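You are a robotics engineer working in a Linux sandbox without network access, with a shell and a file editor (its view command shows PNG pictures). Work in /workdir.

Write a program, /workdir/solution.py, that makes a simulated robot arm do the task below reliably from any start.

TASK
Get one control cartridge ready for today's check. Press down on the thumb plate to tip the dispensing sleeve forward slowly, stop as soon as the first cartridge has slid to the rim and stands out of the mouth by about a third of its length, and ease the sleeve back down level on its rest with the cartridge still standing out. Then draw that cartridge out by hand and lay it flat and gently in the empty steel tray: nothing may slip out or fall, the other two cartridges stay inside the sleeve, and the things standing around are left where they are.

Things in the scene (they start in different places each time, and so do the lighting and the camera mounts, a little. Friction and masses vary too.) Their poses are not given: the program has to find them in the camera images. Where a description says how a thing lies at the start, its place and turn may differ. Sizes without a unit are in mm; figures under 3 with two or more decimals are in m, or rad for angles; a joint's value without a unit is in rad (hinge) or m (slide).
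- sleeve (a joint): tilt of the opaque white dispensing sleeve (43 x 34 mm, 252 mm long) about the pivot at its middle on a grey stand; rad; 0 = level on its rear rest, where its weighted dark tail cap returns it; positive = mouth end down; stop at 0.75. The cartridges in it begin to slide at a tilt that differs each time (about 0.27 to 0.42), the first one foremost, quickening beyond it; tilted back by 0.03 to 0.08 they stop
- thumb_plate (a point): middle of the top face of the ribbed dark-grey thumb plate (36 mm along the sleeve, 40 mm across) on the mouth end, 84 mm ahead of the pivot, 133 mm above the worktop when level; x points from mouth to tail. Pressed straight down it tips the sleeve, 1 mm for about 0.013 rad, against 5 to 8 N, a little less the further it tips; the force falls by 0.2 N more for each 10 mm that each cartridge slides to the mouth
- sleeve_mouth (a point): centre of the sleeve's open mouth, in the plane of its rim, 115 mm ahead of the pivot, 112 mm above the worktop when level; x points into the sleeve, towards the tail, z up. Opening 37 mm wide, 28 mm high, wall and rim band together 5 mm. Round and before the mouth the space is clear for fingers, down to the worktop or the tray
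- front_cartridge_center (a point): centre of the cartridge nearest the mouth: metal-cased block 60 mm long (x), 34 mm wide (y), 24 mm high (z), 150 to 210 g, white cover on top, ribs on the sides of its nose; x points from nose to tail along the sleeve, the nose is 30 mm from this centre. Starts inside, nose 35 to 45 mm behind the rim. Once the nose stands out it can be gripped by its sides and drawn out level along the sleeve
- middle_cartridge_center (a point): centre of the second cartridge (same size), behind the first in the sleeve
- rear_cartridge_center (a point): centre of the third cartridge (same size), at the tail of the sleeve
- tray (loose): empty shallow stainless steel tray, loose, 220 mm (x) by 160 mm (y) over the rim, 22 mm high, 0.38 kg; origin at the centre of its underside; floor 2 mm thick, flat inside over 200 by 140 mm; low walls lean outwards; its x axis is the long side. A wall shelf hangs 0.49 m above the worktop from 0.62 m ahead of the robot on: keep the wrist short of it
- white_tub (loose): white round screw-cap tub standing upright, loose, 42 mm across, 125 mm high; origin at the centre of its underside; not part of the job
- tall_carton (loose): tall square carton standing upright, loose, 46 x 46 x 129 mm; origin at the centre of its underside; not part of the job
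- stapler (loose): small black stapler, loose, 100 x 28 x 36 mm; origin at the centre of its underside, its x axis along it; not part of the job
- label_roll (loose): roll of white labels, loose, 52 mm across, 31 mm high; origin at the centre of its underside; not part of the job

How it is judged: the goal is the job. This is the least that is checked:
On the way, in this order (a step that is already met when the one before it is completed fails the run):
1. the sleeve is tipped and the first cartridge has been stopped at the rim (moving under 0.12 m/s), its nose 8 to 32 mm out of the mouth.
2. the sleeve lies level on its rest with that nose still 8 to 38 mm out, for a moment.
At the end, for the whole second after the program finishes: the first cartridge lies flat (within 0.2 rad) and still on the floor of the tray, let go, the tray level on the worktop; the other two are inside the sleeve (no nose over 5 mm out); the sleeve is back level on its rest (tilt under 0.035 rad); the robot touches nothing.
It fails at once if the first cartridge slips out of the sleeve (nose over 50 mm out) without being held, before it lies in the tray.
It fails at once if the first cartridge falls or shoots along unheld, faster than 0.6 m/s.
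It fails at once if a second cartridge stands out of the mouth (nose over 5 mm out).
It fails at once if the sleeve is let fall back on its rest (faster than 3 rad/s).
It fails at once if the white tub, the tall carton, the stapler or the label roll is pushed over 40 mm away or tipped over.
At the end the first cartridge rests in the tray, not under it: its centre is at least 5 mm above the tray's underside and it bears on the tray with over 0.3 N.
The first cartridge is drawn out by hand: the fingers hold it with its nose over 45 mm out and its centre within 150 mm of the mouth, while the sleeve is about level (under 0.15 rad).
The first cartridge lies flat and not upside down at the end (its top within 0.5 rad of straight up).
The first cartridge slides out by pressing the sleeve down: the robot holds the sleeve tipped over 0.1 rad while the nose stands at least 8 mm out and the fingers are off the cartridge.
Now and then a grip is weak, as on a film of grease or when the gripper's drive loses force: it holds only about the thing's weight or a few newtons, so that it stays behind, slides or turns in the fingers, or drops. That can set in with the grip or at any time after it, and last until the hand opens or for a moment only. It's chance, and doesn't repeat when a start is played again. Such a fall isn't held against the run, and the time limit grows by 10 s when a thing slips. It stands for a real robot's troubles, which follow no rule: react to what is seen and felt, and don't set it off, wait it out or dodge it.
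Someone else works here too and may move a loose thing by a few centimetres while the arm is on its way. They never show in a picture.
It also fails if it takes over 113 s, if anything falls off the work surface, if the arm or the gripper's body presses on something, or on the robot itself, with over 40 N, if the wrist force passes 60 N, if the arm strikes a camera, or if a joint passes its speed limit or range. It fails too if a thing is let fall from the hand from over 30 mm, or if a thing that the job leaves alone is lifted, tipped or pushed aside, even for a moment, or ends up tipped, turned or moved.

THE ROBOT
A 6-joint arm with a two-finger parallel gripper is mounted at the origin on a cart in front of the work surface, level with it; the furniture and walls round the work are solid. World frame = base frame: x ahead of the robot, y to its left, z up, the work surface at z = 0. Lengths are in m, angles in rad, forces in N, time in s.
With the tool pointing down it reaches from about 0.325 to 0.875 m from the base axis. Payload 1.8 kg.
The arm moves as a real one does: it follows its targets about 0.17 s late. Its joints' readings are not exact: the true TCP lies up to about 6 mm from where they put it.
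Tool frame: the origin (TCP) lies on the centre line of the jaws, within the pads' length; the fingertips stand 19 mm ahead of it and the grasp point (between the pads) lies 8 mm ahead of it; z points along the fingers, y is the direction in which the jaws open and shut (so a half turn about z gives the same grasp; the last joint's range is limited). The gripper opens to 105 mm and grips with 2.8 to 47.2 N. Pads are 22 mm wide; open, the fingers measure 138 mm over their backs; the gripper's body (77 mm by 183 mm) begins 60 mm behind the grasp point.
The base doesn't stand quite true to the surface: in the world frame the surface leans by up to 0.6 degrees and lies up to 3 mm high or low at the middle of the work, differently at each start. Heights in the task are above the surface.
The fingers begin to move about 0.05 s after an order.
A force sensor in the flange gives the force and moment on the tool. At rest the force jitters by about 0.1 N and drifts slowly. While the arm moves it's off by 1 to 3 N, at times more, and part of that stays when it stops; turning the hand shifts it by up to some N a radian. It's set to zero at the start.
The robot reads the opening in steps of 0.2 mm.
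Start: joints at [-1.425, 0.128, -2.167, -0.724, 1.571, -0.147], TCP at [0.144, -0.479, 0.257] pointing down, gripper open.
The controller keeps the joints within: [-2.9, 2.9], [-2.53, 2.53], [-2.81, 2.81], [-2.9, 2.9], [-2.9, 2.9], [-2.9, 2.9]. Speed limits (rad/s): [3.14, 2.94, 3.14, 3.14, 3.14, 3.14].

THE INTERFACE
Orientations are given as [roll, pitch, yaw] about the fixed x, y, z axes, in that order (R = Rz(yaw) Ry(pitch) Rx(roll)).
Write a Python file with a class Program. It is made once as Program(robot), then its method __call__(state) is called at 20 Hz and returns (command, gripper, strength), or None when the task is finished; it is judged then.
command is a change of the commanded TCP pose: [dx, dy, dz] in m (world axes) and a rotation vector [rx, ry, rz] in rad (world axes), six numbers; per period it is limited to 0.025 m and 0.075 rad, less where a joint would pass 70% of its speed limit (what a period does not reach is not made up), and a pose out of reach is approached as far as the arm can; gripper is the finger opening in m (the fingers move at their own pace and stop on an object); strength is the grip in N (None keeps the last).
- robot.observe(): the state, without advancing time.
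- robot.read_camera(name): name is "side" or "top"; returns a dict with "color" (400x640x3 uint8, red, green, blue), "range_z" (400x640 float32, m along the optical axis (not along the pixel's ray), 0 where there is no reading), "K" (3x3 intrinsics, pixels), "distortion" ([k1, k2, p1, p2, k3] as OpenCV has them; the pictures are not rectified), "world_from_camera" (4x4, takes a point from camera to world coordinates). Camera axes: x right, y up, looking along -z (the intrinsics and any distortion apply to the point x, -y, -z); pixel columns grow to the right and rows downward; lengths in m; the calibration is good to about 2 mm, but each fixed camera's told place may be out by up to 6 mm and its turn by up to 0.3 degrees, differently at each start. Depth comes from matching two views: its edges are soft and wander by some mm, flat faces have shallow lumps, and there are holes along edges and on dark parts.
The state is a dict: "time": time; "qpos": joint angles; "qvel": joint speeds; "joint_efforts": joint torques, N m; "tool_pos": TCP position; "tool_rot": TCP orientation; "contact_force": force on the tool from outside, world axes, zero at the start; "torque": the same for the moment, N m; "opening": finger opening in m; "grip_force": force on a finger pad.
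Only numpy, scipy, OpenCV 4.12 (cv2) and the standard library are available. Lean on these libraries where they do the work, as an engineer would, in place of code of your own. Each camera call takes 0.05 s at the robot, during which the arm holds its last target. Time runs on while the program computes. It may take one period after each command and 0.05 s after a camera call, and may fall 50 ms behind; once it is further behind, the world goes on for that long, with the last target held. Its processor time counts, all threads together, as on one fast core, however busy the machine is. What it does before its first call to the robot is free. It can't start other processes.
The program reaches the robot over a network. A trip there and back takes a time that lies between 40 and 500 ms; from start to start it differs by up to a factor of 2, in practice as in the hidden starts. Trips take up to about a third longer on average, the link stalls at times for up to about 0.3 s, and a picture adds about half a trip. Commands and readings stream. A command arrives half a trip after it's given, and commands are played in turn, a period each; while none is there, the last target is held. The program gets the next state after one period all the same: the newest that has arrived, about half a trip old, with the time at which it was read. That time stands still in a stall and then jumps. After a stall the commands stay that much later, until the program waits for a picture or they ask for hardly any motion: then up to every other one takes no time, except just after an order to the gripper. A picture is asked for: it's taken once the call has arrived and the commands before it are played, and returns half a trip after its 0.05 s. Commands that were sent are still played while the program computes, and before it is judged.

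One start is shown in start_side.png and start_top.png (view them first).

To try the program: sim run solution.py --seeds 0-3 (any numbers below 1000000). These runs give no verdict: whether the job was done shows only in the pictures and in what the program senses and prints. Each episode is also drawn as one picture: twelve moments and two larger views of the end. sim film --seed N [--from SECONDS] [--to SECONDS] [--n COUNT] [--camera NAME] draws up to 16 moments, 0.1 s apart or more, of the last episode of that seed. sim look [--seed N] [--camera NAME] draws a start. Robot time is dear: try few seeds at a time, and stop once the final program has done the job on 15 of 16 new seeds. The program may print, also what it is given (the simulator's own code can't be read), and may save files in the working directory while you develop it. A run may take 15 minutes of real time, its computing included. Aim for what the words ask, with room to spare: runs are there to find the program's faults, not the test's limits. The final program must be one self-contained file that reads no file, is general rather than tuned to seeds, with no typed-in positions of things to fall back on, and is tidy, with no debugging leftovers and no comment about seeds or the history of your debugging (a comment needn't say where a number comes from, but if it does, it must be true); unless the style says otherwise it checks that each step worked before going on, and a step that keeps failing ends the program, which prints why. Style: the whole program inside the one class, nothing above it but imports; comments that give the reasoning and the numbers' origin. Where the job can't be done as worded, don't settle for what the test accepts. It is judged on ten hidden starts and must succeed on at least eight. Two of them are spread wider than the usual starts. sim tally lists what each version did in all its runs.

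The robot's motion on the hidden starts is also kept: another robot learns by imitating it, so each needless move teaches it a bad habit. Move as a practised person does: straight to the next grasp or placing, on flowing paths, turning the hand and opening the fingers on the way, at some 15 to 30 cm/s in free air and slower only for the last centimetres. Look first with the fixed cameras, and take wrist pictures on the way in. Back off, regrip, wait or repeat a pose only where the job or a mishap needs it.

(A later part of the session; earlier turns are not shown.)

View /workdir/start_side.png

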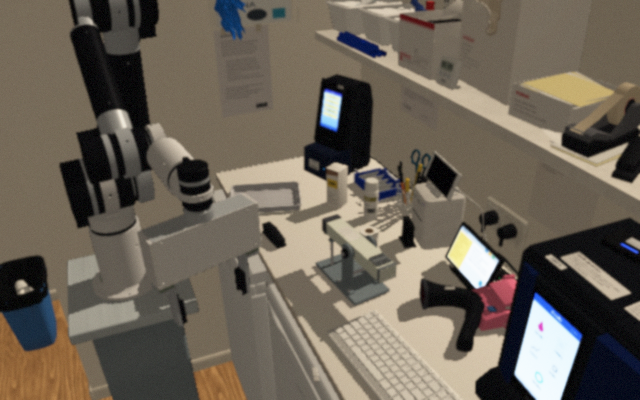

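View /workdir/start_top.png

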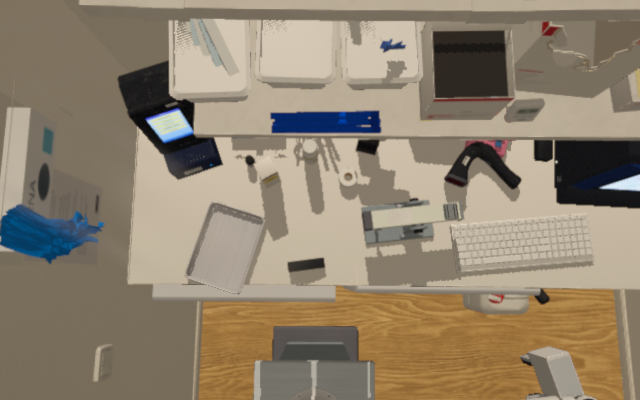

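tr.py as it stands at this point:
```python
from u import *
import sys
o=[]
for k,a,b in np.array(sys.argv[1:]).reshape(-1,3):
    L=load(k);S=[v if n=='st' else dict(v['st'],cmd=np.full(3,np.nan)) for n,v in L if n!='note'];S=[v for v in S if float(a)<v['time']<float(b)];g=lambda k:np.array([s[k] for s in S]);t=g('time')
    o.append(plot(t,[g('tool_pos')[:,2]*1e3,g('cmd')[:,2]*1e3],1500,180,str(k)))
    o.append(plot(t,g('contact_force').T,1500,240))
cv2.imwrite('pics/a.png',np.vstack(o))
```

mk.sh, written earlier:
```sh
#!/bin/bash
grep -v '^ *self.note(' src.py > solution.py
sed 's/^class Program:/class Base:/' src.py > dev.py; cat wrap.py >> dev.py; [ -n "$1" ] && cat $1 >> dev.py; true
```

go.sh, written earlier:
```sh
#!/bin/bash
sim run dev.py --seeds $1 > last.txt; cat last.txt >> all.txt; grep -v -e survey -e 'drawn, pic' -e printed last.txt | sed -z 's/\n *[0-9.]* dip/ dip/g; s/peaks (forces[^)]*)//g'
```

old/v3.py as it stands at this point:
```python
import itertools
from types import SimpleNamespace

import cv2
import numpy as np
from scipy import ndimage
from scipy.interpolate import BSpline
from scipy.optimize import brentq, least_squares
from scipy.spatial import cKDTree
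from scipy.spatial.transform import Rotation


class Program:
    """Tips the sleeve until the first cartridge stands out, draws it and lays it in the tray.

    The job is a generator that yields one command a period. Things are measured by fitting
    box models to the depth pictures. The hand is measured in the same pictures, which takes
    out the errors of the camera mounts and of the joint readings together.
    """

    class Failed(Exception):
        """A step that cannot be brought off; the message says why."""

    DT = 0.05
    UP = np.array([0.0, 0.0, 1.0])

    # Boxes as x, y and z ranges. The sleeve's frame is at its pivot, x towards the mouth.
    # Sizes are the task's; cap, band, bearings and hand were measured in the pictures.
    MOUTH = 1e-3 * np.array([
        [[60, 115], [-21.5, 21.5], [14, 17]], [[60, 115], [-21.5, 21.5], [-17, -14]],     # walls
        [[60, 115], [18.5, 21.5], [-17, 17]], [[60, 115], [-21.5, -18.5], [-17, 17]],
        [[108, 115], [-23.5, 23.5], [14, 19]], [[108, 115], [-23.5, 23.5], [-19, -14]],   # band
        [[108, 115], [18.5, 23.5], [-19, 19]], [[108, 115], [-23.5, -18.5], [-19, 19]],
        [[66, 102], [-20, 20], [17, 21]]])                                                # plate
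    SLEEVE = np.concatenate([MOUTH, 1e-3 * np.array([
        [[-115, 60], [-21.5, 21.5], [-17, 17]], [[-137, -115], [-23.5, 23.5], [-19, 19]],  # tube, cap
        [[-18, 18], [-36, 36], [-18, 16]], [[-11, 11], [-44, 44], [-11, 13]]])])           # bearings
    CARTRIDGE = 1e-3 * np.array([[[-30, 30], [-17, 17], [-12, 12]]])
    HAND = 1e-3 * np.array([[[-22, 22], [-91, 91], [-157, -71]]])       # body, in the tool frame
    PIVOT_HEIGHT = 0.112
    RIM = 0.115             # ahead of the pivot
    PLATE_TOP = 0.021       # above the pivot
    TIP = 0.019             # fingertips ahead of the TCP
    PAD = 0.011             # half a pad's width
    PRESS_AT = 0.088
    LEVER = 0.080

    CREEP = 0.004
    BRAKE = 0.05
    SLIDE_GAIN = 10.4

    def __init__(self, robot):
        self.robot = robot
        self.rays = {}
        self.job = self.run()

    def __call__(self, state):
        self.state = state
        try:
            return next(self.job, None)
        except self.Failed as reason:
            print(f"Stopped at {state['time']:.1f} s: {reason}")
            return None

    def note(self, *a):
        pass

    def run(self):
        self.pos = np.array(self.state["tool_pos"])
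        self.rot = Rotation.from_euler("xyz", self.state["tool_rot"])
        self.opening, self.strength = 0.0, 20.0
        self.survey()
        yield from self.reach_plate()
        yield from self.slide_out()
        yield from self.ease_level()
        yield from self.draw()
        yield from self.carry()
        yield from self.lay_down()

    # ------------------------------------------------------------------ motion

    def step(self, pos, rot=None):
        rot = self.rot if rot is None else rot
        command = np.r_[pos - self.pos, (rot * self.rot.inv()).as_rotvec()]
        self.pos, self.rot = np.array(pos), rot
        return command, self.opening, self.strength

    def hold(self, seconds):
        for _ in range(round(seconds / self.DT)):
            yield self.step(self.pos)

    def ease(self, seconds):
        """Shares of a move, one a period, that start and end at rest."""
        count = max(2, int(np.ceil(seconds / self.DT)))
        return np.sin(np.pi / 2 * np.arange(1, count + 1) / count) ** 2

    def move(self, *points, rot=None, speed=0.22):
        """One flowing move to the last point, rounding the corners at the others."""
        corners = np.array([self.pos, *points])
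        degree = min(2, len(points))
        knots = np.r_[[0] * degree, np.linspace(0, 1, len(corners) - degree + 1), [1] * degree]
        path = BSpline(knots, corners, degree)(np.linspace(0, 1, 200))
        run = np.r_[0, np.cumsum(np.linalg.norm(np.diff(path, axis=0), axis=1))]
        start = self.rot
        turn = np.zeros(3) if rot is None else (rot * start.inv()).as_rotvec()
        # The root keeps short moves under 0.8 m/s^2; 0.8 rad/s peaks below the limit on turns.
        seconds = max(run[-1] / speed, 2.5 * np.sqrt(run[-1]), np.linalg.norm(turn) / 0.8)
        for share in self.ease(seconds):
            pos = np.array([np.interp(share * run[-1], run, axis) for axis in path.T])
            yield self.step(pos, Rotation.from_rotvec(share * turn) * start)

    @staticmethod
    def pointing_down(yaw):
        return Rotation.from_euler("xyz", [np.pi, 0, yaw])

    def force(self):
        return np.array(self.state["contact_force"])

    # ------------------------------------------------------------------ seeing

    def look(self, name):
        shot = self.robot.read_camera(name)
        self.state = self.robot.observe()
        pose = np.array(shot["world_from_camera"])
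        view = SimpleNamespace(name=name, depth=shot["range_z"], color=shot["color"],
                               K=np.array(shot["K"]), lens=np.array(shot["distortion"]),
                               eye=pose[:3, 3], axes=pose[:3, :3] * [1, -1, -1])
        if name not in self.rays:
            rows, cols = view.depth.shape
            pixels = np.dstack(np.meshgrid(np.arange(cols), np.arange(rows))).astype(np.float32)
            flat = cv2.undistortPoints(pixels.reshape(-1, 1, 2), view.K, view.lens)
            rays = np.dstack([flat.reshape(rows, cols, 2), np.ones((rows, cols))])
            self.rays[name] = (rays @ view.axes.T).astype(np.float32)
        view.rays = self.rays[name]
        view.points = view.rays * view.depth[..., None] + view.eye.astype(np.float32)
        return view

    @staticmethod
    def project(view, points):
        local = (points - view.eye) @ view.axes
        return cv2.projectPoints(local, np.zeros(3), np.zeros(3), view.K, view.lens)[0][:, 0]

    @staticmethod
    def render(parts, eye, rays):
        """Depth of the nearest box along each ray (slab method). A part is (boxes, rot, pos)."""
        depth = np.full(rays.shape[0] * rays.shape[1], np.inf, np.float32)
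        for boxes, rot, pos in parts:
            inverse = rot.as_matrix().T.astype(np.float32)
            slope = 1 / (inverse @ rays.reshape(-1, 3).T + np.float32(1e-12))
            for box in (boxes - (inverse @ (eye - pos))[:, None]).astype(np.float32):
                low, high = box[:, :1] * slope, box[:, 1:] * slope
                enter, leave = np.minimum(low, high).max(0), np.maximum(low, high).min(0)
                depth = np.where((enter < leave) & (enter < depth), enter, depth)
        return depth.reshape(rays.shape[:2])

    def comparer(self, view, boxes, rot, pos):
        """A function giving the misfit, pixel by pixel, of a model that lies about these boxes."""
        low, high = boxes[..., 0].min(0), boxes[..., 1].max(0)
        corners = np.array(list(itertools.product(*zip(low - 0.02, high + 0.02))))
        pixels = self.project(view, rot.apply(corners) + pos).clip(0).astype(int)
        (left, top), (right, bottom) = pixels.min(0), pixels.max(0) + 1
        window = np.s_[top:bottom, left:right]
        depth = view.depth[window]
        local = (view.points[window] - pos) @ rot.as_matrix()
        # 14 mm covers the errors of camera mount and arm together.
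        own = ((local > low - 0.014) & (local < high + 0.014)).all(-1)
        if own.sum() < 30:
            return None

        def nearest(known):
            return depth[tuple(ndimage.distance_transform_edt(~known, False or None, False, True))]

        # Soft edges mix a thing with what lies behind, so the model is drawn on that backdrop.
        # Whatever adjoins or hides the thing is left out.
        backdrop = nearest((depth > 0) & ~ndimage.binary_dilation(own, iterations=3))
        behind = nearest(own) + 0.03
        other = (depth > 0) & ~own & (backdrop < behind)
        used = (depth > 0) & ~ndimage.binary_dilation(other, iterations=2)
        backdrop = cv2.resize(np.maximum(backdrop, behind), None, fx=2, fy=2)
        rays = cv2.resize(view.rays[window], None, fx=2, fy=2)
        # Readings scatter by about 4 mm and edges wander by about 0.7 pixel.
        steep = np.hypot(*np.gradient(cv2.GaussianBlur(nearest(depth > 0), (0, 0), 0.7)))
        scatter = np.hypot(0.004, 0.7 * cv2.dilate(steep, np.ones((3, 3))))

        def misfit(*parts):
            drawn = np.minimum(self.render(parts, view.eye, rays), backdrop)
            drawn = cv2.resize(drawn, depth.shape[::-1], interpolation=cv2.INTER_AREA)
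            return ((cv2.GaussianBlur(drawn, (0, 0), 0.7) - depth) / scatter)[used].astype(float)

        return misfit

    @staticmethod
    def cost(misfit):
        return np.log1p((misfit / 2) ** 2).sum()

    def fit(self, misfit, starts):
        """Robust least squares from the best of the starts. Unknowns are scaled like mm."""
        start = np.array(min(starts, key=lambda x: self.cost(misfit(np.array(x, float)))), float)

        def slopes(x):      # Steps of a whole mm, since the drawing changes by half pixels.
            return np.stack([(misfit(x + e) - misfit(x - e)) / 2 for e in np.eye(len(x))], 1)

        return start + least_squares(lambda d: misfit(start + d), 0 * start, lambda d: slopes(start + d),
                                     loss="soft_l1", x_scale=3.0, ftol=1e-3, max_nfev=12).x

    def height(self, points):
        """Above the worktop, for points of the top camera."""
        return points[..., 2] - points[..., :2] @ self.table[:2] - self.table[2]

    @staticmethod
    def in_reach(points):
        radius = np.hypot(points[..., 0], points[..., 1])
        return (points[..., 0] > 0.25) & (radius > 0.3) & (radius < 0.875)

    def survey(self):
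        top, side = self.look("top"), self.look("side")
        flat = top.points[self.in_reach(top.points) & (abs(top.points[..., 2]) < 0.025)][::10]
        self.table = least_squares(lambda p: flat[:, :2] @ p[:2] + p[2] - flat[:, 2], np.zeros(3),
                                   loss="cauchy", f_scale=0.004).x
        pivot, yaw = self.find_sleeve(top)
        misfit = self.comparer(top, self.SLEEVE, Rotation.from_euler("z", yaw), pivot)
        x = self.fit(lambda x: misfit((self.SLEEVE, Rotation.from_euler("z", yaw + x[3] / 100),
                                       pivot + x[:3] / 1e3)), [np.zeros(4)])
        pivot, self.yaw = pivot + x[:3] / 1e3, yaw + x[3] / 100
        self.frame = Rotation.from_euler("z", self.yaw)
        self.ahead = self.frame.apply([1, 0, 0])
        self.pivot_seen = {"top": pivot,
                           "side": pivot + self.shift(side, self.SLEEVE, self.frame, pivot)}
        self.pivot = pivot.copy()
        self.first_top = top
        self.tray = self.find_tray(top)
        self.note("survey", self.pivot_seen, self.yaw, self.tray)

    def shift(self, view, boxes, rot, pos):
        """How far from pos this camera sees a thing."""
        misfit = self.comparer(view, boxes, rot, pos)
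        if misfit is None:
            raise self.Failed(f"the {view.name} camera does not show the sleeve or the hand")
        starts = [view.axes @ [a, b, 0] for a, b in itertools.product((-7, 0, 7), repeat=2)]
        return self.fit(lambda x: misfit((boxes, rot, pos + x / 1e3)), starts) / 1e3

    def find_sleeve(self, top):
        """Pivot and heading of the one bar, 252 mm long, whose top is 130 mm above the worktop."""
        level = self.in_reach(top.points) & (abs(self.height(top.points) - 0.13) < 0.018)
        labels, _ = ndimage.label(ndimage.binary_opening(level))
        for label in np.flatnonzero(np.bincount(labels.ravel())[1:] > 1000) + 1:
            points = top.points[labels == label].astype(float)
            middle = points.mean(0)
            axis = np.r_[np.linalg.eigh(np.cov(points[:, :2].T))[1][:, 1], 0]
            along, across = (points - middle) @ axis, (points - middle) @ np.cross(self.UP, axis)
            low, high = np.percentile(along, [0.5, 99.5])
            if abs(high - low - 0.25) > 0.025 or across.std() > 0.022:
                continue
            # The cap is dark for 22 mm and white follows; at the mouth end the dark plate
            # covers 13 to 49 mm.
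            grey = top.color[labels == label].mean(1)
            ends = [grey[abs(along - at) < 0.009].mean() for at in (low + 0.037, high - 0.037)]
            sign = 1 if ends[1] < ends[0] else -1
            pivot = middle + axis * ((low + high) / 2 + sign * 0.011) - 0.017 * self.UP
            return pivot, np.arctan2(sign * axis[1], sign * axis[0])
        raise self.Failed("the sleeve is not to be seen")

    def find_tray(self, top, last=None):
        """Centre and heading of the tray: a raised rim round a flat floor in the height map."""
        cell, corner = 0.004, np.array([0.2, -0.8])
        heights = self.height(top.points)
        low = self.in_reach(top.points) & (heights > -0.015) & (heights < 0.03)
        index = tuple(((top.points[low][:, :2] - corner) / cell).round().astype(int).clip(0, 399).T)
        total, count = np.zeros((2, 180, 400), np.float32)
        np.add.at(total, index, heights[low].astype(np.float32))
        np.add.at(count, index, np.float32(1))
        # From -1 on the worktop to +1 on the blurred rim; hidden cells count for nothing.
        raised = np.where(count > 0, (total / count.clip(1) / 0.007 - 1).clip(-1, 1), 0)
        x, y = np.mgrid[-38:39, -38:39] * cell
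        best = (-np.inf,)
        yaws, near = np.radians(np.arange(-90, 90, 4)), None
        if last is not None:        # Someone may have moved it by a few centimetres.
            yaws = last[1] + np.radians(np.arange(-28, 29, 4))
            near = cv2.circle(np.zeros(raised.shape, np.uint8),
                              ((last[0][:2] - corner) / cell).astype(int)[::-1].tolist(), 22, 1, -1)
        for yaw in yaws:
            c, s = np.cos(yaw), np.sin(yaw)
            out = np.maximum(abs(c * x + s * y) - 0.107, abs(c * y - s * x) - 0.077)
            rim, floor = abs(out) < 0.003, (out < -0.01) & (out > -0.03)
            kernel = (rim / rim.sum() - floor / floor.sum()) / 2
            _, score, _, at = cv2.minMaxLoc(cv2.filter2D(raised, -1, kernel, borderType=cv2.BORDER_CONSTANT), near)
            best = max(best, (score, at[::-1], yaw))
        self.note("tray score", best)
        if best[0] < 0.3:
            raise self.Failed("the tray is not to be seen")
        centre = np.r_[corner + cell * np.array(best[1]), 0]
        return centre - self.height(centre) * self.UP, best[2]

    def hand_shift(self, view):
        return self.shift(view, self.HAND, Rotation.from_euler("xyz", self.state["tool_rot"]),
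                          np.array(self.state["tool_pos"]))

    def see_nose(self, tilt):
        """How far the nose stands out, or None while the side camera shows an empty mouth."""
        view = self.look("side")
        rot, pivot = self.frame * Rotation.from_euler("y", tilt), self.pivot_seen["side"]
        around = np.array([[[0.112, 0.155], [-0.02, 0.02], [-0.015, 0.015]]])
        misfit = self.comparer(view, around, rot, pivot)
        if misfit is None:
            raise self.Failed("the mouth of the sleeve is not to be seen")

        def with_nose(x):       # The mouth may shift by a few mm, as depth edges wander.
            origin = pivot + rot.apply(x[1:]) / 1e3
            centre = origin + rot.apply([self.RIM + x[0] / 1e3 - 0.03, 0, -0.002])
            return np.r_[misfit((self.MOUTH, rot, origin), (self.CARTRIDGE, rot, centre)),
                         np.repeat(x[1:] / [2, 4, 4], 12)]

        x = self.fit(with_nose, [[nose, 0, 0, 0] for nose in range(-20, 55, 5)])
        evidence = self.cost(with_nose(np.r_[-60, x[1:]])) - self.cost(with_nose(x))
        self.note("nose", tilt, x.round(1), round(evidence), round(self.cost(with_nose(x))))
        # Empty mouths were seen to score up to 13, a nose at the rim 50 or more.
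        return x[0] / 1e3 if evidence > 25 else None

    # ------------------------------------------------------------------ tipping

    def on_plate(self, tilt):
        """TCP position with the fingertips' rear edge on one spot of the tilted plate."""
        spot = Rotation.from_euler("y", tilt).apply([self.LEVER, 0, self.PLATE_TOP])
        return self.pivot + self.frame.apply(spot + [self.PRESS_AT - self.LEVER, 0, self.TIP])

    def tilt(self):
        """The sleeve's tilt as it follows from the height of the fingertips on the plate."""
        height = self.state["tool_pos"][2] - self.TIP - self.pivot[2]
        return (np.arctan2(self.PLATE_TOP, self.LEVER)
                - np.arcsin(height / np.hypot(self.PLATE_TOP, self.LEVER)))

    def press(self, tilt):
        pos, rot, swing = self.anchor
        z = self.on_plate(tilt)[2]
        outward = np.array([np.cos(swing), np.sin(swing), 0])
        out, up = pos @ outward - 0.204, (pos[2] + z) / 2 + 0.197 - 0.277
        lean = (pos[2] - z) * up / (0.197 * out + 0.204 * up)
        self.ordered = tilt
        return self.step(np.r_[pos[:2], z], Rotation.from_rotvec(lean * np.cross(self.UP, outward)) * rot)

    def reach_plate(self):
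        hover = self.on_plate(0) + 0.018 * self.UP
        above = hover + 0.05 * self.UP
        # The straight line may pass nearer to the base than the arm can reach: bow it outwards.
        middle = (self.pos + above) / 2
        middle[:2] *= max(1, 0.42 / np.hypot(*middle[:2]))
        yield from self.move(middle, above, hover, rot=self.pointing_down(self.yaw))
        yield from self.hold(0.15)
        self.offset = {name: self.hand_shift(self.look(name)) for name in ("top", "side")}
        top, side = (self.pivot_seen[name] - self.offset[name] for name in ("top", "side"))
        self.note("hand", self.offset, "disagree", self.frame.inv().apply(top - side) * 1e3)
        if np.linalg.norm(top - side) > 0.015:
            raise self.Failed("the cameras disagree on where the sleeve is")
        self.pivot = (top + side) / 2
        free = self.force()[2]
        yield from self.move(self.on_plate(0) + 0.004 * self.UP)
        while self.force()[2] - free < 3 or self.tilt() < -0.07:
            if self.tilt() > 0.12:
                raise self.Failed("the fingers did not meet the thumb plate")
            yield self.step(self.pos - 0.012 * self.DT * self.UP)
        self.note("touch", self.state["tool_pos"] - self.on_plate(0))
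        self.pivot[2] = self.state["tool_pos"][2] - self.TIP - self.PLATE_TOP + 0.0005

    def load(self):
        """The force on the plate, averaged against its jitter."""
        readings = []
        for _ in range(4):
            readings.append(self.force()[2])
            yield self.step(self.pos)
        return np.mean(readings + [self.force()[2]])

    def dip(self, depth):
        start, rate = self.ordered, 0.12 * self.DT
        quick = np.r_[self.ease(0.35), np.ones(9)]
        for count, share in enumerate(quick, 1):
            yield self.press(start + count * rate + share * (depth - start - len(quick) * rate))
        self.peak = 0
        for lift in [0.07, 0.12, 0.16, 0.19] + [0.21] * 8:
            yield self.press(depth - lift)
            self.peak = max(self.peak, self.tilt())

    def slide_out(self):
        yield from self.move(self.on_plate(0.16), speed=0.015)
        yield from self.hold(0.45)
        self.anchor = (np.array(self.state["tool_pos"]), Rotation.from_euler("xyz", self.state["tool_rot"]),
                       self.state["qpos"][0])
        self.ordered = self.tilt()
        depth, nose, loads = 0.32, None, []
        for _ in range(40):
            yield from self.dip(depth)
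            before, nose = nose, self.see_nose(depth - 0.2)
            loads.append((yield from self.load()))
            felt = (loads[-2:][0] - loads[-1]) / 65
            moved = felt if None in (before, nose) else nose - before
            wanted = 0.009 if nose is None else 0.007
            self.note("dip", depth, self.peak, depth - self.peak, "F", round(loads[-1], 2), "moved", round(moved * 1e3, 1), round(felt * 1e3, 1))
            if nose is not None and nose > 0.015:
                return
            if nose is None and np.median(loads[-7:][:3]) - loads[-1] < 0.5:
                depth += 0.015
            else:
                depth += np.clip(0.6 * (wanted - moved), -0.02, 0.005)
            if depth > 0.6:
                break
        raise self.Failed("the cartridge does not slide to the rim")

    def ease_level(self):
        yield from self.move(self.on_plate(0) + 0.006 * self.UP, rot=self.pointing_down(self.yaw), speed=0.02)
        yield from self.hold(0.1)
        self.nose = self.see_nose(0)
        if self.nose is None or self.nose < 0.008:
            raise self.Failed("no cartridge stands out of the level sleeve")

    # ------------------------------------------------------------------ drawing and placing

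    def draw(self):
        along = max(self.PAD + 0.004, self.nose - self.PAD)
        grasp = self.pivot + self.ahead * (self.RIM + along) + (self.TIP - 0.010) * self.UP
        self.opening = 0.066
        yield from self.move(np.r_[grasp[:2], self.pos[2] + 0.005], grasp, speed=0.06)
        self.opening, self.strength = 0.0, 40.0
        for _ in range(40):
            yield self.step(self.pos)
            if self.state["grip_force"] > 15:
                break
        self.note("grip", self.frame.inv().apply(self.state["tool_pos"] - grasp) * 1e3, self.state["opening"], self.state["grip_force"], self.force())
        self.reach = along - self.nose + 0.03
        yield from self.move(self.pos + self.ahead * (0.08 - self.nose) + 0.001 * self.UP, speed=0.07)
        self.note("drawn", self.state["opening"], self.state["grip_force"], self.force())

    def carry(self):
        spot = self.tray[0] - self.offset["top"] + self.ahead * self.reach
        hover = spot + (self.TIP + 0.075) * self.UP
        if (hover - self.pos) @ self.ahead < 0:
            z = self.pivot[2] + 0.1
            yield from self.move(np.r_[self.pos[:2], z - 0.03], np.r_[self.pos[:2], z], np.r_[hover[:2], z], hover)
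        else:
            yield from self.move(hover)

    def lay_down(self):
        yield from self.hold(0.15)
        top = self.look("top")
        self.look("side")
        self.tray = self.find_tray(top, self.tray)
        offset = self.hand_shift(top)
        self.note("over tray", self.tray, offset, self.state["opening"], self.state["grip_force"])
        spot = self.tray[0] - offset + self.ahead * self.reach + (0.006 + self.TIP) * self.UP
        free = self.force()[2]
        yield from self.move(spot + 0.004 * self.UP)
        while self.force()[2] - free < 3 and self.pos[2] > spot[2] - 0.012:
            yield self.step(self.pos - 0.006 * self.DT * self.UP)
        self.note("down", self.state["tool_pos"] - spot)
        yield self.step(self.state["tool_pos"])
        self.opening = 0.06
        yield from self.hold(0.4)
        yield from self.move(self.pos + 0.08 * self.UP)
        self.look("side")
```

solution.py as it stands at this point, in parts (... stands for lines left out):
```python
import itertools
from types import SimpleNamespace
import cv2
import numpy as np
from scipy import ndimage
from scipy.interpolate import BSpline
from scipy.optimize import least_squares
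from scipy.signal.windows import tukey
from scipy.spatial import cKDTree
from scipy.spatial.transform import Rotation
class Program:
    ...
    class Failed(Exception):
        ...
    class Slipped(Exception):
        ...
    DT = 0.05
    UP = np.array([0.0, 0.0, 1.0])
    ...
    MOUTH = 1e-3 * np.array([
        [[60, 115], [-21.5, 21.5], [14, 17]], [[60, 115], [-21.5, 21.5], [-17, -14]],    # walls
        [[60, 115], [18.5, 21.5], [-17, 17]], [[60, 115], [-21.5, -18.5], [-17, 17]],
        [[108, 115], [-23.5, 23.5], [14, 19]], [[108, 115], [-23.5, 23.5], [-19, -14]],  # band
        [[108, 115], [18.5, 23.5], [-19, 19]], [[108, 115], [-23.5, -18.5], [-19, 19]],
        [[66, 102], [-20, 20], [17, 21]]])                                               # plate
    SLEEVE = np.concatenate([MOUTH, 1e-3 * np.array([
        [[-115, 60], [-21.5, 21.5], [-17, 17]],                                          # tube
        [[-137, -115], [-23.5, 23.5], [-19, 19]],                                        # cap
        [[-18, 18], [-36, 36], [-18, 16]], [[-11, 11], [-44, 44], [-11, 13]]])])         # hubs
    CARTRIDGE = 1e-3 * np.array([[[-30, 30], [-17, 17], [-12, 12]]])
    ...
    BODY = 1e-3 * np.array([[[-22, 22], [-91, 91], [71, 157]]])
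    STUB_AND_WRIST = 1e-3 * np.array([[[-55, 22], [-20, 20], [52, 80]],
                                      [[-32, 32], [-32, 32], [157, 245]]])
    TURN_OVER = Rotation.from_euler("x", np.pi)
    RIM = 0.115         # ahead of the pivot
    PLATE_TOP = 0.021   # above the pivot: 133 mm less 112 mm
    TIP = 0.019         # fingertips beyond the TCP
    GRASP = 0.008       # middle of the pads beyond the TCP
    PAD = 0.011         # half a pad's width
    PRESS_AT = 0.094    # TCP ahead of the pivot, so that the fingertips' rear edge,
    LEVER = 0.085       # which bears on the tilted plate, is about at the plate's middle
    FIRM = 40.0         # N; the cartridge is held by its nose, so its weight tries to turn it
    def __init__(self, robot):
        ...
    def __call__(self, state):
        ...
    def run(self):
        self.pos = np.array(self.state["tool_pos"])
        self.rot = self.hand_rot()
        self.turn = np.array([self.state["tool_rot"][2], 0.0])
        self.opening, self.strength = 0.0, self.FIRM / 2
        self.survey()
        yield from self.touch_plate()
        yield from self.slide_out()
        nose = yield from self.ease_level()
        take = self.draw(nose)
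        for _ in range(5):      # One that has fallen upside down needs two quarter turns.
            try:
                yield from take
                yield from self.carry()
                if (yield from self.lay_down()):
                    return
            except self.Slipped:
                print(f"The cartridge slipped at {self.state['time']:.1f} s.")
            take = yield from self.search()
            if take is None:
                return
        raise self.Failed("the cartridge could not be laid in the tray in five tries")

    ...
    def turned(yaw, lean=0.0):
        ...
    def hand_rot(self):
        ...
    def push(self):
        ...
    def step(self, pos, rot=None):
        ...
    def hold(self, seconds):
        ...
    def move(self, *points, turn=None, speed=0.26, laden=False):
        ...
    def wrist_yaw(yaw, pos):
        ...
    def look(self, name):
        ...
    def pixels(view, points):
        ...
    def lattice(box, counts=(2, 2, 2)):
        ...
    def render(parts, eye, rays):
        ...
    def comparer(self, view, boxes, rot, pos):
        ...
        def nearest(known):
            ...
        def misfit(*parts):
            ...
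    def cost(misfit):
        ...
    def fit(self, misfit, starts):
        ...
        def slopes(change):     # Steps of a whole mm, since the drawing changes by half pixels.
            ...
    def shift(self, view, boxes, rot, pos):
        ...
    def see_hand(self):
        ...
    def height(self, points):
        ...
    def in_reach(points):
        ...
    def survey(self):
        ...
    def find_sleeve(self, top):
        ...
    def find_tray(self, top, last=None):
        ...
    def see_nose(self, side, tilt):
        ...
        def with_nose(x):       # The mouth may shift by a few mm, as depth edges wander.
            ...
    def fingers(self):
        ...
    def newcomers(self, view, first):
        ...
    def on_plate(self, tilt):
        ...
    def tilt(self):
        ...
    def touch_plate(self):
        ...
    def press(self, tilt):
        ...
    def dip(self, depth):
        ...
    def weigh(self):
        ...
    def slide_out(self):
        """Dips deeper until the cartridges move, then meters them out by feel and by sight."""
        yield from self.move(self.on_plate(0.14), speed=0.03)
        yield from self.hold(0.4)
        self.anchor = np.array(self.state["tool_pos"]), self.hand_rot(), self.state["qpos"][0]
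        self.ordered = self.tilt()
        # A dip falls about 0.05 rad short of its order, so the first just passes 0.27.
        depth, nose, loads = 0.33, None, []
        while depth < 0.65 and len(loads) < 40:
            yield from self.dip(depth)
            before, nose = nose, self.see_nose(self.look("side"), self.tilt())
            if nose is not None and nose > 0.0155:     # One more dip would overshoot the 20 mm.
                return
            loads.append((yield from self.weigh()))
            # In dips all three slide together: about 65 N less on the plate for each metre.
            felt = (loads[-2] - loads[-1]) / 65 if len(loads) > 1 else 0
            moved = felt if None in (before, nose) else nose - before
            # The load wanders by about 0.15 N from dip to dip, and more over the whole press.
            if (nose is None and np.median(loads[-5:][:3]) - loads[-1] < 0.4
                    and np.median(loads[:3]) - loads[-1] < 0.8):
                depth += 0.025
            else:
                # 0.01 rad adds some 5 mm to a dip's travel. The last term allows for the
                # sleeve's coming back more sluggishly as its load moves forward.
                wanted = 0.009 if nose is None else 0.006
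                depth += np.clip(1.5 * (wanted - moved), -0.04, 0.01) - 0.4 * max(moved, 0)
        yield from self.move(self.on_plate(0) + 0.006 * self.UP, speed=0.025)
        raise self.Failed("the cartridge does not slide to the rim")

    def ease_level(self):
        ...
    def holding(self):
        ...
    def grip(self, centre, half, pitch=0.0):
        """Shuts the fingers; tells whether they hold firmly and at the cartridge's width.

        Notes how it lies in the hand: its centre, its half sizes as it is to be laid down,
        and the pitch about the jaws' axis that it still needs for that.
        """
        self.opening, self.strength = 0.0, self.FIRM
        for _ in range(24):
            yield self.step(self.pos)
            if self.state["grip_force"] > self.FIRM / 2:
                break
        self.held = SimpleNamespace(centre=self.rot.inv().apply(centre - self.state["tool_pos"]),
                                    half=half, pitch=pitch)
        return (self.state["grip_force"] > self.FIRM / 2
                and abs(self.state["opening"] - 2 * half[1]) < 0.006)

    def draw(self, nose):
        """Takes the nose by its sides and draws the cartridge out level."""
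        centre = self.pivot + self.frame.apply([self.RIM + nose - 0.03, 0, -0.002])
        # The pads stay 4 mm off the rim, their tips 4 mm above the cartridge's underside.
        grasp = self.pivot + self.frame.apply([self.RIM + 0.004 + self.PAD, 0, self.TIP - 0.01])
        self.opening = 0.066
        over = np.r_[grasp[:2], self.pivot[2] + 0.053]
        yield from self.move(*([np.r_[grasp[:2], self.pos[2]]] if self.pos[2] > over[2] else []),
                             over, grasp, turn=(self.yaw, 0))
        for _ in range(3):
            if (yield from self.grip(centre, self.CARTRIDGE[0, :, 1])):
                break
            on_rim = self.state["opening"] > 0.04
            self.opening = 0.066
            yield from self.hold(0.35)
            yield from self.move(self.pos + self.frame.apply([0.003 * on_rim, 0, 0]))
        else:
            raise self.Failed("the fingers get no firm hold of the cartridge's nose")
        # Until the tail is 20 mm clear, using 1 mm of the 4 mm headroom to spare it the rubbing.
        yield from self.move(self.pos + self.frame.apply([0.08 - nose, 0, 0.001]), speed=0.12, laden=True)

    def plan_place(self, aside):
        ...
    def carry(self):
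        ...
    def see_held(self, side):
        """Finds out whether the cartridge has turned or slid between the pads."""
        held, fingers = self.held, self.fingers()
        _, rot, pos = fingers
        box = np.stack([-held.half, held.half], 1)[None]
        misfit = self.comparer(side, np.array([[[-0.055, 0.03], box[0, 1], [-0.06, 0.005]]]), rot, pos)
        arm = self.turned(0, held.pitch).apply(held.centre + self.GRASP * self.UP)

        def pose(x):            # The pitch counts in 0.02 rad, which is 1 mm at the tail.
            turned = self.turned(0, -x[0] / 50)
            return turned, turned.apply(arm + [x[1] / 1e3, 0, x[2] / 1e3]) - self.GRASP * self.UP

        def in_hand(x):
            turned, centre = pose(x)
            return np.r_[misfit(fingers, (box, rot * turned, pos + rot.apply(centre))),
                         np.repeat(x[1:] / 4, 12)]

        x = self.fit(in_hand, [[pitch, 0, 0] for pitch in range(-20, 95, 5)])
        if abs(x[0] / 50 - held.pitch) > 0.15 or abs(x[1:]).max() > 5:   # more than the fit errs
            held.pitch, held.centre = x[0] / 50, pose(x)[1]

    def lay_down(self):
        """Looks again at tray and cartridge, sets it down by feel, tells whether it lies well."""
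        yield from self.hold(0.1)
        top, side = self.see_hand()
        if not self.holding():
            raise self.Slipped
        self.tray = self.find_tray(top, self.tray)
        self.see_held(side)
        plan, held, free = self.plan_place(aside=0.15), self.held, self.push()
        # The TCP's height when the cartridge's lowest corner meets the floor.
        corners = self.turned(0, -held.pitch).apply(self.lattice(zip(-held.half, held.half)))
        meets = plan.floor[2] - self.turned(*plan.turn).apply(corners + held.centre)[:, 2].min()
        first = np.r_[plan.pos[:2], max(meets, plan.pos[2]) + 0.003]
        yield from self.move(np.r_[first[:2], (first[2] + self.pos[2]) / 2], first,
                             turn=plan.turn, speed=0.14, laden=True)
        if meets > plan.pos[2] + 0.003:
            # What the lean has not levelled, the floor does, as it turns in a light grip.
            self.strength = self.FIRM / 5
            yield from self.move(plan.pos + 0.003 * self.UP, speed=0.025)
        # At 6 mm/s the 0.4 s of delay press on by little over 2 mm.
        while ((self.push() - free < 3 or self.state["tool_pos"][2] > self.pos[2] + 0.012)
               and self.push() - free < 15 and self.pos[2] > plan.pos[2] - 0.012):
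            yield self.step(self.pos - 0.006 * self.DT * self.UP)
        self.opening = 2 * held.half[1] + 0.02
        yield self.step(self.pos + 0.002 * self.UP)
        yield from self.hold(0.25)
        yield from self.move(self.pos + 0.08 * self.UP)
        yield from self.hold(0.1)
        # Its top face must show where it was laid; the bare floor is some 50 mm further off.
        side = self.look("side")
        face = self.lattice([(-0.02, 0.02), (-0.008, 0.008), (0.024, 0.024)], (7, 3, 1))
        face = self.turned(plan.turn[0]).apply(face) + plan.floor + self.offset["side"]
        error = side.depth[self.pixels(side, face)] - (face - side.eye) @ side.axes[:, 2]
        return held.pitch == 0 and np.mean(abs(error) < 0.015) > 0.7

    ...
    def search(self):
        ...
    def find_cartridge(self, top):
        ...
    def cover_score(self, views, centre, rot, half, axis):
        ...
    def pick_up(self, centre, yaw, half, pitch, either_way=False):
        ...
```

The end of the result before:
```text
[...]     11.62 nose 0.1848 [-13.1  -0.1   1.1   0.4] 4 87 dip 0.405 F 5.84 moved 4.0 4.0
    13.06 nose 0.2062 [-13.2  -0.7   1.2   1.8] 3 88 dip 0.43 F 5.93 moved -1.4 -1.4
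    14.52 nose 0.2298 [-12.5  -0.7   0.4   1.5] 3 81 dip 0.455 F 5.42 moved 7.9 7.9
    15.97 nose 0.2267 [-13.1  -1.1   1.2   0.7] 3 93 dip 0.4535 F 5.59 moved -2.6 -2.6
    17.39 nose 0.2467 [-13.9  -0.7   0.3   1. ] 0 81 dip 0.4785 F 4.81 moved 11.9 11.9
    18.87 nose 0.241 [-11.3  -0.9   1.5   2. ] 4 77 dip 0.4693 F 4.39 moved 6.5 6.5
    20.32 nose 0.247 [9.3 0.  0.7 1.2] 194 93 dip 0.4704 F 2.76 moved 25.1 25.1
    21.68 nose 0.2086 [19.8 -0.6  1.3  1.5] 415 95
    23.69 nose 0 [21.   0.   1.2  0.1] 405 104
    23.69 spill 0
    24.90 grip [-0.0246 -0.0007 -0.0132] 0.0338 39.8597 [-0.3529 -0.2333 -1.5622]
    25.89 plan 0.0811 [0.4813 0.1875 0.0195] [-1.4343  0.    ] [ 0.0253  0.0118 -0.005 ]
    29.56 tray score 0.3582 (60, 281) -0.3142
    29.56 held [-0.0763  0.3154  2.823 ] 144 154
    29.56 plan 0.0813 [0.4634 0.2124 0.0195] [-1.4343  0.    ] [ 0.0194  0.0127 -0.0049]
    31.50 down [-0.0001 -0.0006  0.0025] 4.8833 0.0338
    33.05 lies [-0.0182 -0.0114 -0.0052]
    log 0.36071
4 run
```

```bash
cd /workdir; cat > ends.py <<'E'
import cv2,re,numpy as np
F=re.findall(r'seed (\d+) drawn, picture: (\S+)',open('last.txt').read());o=[]
for s,f in F:
    i=cv2.imread(f);a=np.hstack([i[820:1010,90:470],i[830:1020,780:990]]);a=cv2.resize(a,None,fx=1.6,fy=1.6,interpolation=2);cv2.putText(a,s,(5,25),0,.8,(0,0,255),2);o.append(a)
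if len(o)%2:o.append(o[0]*0)
cv2.imwrite('pics/e.png',np.vstack([np.hstack(o[i:i+2]) for i in range(0,len(o),2)]))
E
python3 ends.py; python3 tr.py 37375 25 33 35704 27 36
```

View /workdir/pics/e.png

View /workdir/pics/a.png

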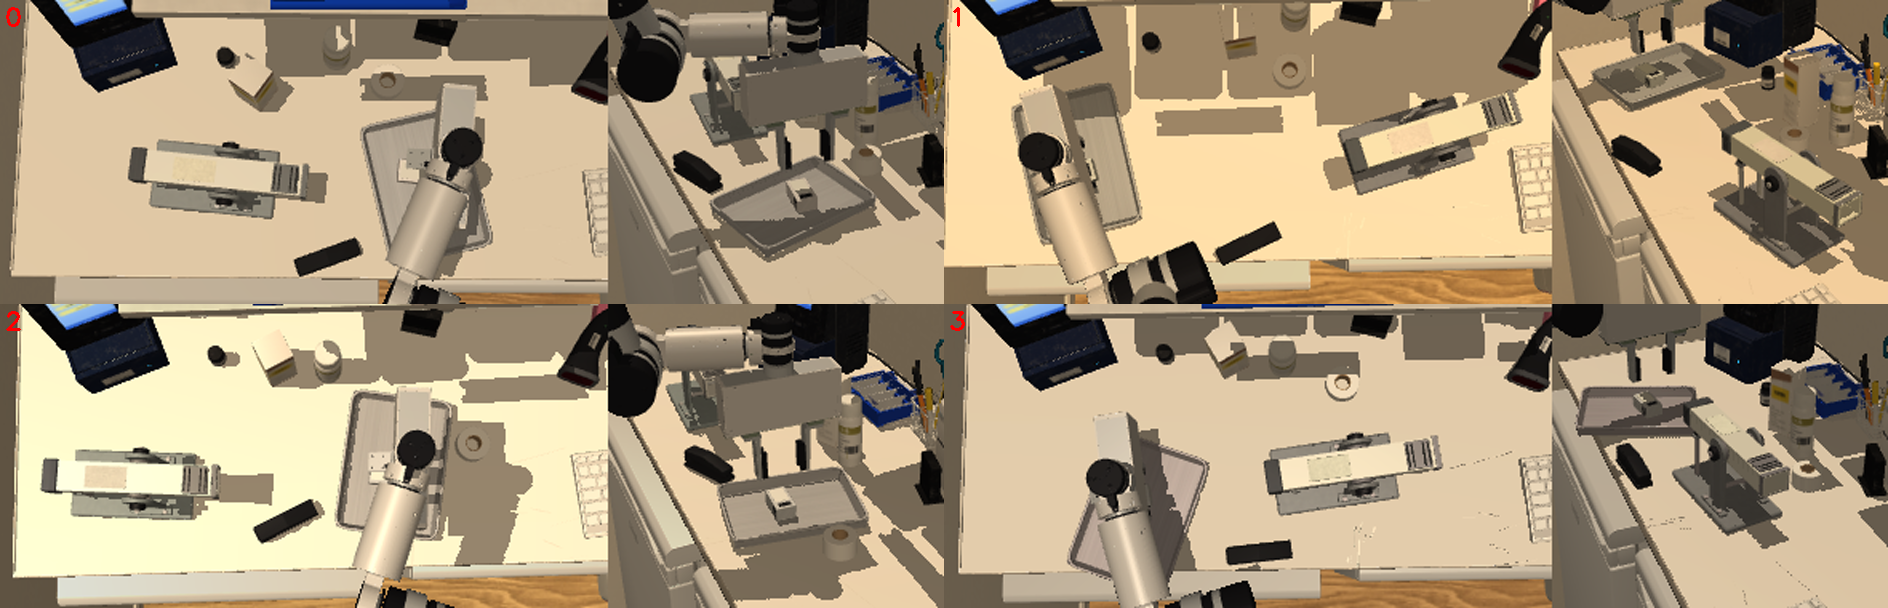

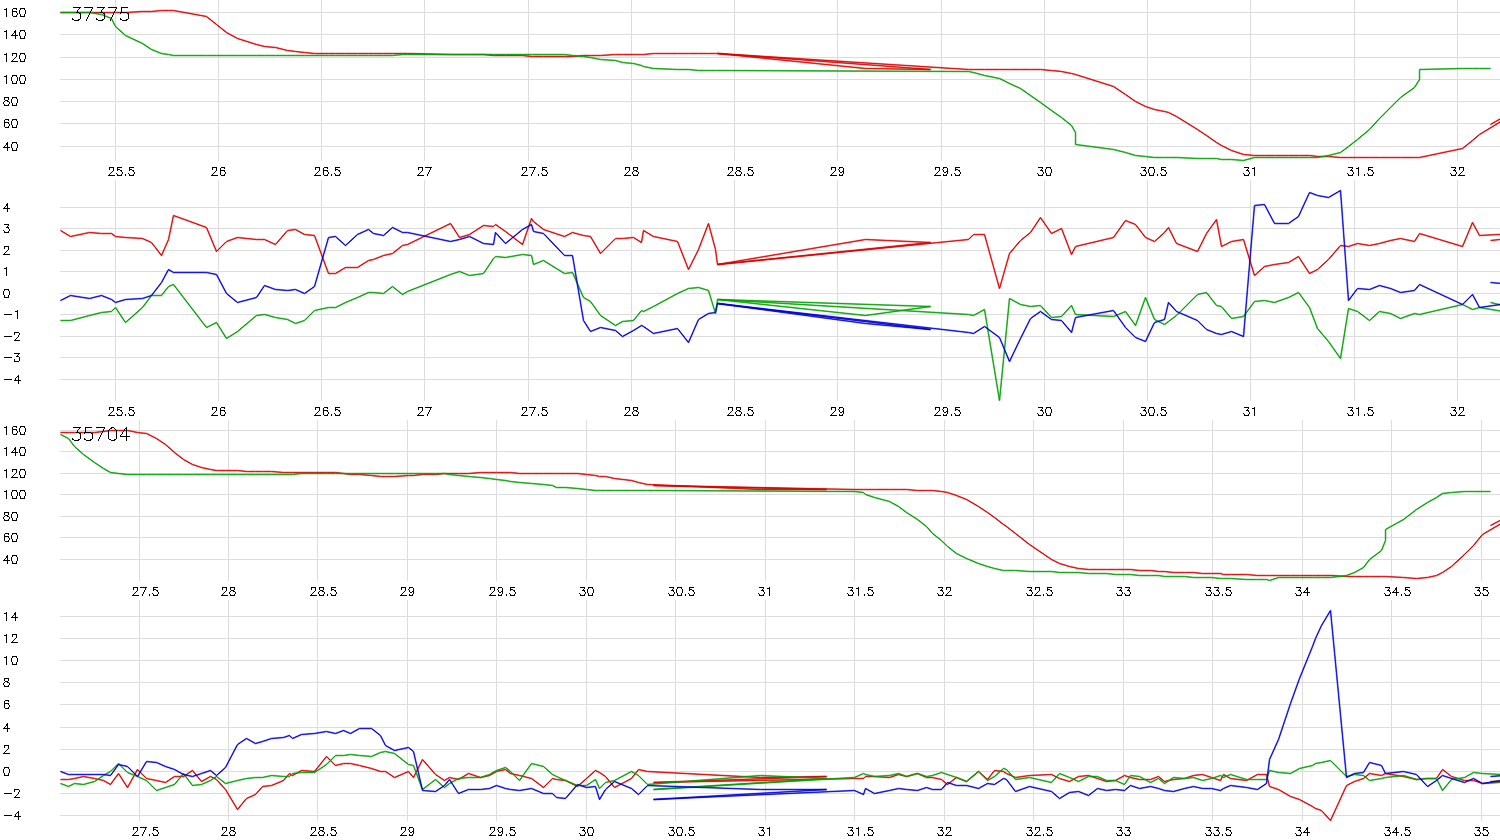

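```bash
cd /workdir; python3 - <<'E'
s=open('src.py').read()
def r(a,b):
    global s
    assert a in s,a
    s=s.replace(a,b)
r('''        over = np.r_[grasp[:2], self.pivot[2] + 0.053]
        yield from self.move(*([np.r_[grasp[:2], self.pos[2]]] if self.pos[2] > over[2] else []),
                             over, grasp, turn=(self.yaw, 0))
        for _ in range(3):
''','''        over = grasp + 0.042 * self.UP
        if np.linalg.norm(over - self.pos) > 0.05:      # Coming back after a slip.
            yield from self.move(np.r_[over[:2], self.pos[2]], over, turn=(self.yaw, 0))
        # At this speed the fingers are open wider than the rim before they sink past it.
        yield from self.move(over, grasp, speed=0.09)
        for _ in range(3):
''')
r('''        self.opening, self.strength = 0.0, self.FIRM
        for''','''        yield from self.hold(0.1)       # The arm lags more than the fingers do.
        self.opening, self.strength = 0.0, self.FIRM
        for''')
r('''        yield from self.move(self.pos + self.frame.apply([0.08 - nose, 0, 0.001]), speed=0.12, laden=True)''',
'''        yield self.step(np.r_[self.pos[:2], self.state["tool_pos"][2]])
        yield from self.move(self.pos + self.frame.apply([0.08 - nose, 0, 0.001]), speed=0.12, laden=True)''')
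r("max(meets, plan.pos[2]) + 0.003]","max(meets, plan.pos[2]) + 0.004]")
r("> 0.15 or abs(x[1:]).max() > 5:","> 0.2 or abs(x[1:]).max() > 7:")
r('''                wanted = 0.009 if nose is None else 0.006
                depth += np.clip(1.5 * (wanted - moved), -0.04, 0.01)''','''                wanted = 0.009 if nose is None else 0.005
                depth += np.clip(1.5 * (wanted - moved), -0.04, 1.2 * wanted)''')
r("nose > 0.0155: ","nose > 0.015:  ")
open('src.py','w').write(s)
E
cat > inj.py <<'E'
_carry=Base.carry;_step=Base.step;_grip=Base.grip
def carry(s):
    if not hasattr(s,'t0'): s.t0=s.state['time']
    yield from _carry(s)
def grip(s,*a):
    ok=yield from _grip(s,*a)
    if not hasattr(s,'tg'): s.tg=s.state['time']
    return ok
def step(s,*a):
    c,o,f=_step(s,*a);m=MODES['%.5f'%s.L[0][1]['world_from_camera'][0,3]];t=s.state['time']
    if hasattr(s,'tg') and o>.01: s.over=True
    if hasattr(s,'over'): return c,o,f
    if m[0]=='stay' and hasattr(s,'tg') and t<s.tg+.75:o=.04
    if m[0]=='weak' and hasattr(s,'t0') and s.t0+m[1]<t<s.t0+m[2]:f=2.8
    if m[0]=='drop' and hasattr(s,'t0'):
        if t>s.t0+m[1]:f=2.8
        if s.t0+m[2]<t<s.t0+m[2]+.2:o=.04
    return c,o,f
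Program.carry=carry;Program.step=step;Program.grip=grip
MODES={'0.37375':('drop',.1,.3),'0.38487':('weak',1,2.5),'0.35704':('stay',),'0.36071':('drop',.1,.6)}
E
./mk.sh inj.py; ./go.sh 0-3 | grep -v ' dip '; python3 ends.py
```

View /workdir/pics/e.png

```text
seed 0: ran (47.1 s, 0.73 s of it while the program computed)
  : {'wrist_N': 11.27, 'joint_speed': 0.3}
    0.65 tray score 0.6796 (74, 193) 0.2443
    5.03 hand {'top': array([ 0.0014, -0.0011,  0.0022]), 'side': array([-0.0004,  0.0006, -0.0024])} disagree [ 0.7517  1.9527 -0.9442]
    6.24 touch [ 0.0004 -0.0005 -0.001 ]
    24.38 nose 0.2282 [29.   0.2  0.5  2.2] 422 83
    26.57 nose 0 [27.5 -0.1  0.1  0.7] 354 76
    26.57 spill 0
    28.66 grip [-0.0179 -0.0001 -0.0123] 0.034 39.4899 [ 1.4229 -0.6624  2.0433]
    29.58 plan 0.0865 [ 0.5125 -0.1398  0.0257] [-1.6604  0.    ] [ 0.018   0.006  -0.0002]
    The cartridge slipped at 31.5 s.
    34.39 tray score 0.7159 (74, 193) 0.2443
    34.39 blob [495.9928 -18.1171] [0.0558 0.0222 0.033 ] 0.1105
    34.39 face top 0.0277 0.9421
    34.39 face side -0.7464 0.932
    34.39 face top -0.0277 0.9489
    34.39 face side 0.7464 0.83
    34.39 cover [0.0, -0.14910791539597004]
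    37.41 grip [-0.0004  0.0009 -0.0185] 0.0597 40.4712 [3.2603 2.5422 0.42  ]
    37.41 plan 0.0791 [ 0.4888 -0.1334  0.0241] [-1.7221  0.9   ] [-0.0038  0.0111  0.001 ]
    39.65 tray score 0.3671 (74, 193) 0.2443
    39.65 held [1.2342 1.6663 6.0695] 165 561
    39.65 plan 0.0876 [ 0.4885 -0.1313  0.0225] [-1.7221  0.9   ] [-0.0044  0.0115 -0.0006]
    41.19 down [-0.0004 -0.0007  0.0124] 5.0193 0.0597
    42.76 lies [-0.0056  0.0067  0.0378]
    45.56 tray score 0.7005 (74, 193) 0.2443
    45.56 blob [ 495.2059 -130.2428] [0.0584 0.0326 0.0242] 3.0958
    45.56 face top 0.9914 0.415
    log 0.37375
seed 1: ran (32.22 s, 1.14 s of it while the program computed)
  : {'wrist_N': 8.72, 'joint_speed': 0.17}
    0.42 tray score 0.6522 (75, 302) 0.2443
    3.84 hand {'top': array([-0.0046,  0.0042, -0.0003]), 'side': array([ 0.0033, -0.0033,  0.0001])} disagree [-2.8743 -0.8119  0.514 ]
    5.00 touch [ 0.0016 -0.0003 -0.0003]
    19.26 nose 0.2131 [35.4 -0.4 -2.7 -1.3] 927 115
    21.15 nose 0 [35.8  0.3 -2.7 -1.8] 1012 140
    21.15 spill 0
    The cartridge slid further than it should: 36 mm out.
    22.96 grip [-0.01   -0.0002 -0.0127] 0.0338 39.9115 [0.2439 0.1909 0.2086]
    23.75 plan 0.0819 [0.5076 0.2943 0.0269] [-1.2867  0.    ] [ 0.0046 -0.0042  0.0023]
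    28.12 tray score 0.3089 (75, 302) 0.2443
    28.12 held [ 0.11    0.6327 -1.3157] 151 156
    28.12 plan 0.0882 [0.5028 0.2949 0.0255] [-1.2867  0.    ] [-0.0002 -0.0036  0.0009]
    29.44 down [-0.0002 -0.0009  0.0155] 11.8503 0.0338
    30.86 lies [-0.0047  0.001   0.0065]
    log 0.38487
seed 2: ran (44.57 s, 0.57 s of it while the program computed)
  : {'wrist_N': 13.89, 'joint_speed': 0.25}; upsets: ['tray was moved 19 mm at 30.0 s']
    0.63 tray score 0.6719 (74, 206) -0.1745
    5.37 hand {'top': array([ 0.0019, -0.0006,  0.0058]), 'side': array([0.0027, 0.0029, 0.0035])} disagree [ 0.7333  2.8408 -3.8812]
    6.76 touch [ 0.0003 -0.0005 -0.0028]
    24.60 nose 0.2157 [15.8  0.2 -0.3  0.7] 199 78
    26.64 nose 0 [14.   0.1  0.5  0.1] 202 68
    26.64 spill 0
    28.51 grip [-0.0314 -0.0002 -0.0123] 0.0338 39.8385 [-0.2404 -0.8464 -0.4388]
    29.60 plan 0.0858 [ 0.4746 -0.0914  0.0222] [-1.6365  0.    ] [-0.0195  0.0159 -0.0038]
    The cartridge slipped at 30.0 s.
    32.82 tray score 0.6865 (79, 203) -0.1745
    32.82 nose 0 [14.9  0.4  0.8 -0.4] 207 72
    35.82 grip [-0.0307 -0.0001 -0.0122] 0.0338 40.0002 [-4.4558 -0.8533  4.0002]
    36.89 plan 0.0856 [ 0.4946 -0.1027  0.022 ] [-1.6365  0.    ] [-0.0195  0.0159 -0.0038]
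    39.13 tray score 0.3732 (79, 203) -0.1745
    39.13 held [-0.0326  1.5972  3.3713] 166 191
    39.13 plan 0.0868 [ 0.4938 -0.108   0.0232] [-1.6365  0.    ] [-0.0203  0.0107 -0.0025]
    41.67 down [ 0.0002 -0.0006 -0.0006] 3.9259 0.0338
    43.12 lies [-0.0077 -0.0042  0.0026]
    log 0.35704
seed 3: ran (29.87 s, 0.58 s of it while the program computed)
  : {'wrist_N': 11.82, 'joint_speed': 0.2}
    0.54 tray score 0.6974 (63, 275) -0.3142
    4.08 hand {'top': array([-0.0034, -0.0062,  0.0068]), 'side': array([ 0.0001, -0.0047, -0.0004])} disagree [-2.5901  0.0377 -3.5131]
    5.29 touch [ 0.0006 -0.0008 -0.0003]
    19.97 nose 0.1931 [18.1  0.3  0.1  2.3] 439 94
    21.82 nose 0 [17.7 -0.5  0.4  0.2] 363 106
    21.82 spill 0
    23.69 grip [-0.0292 -0.0002 -0.0129] 0.0338 39.9707 [-13.3045   0.5772   0.5267]
    24.74 plan 0.081 [0.4633 0.1887 0.0194] [-1.4343  0.    ] [ 0.0071  0.0176 -0.0048]
    The cartridge slipped at 25.8 s.
    28.37 tray score 0.5825 (63, 275) -0.3142
    28.37 blob [ 517.6144 -279.1216] [0.0489 0.0337 0.0237] 1.547
    28.37 face top 0.976 0.4369
    Stopped at 27.6 s: the cartridge lies where the hand has no room to take it.
    log 0.36071
4 run
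```

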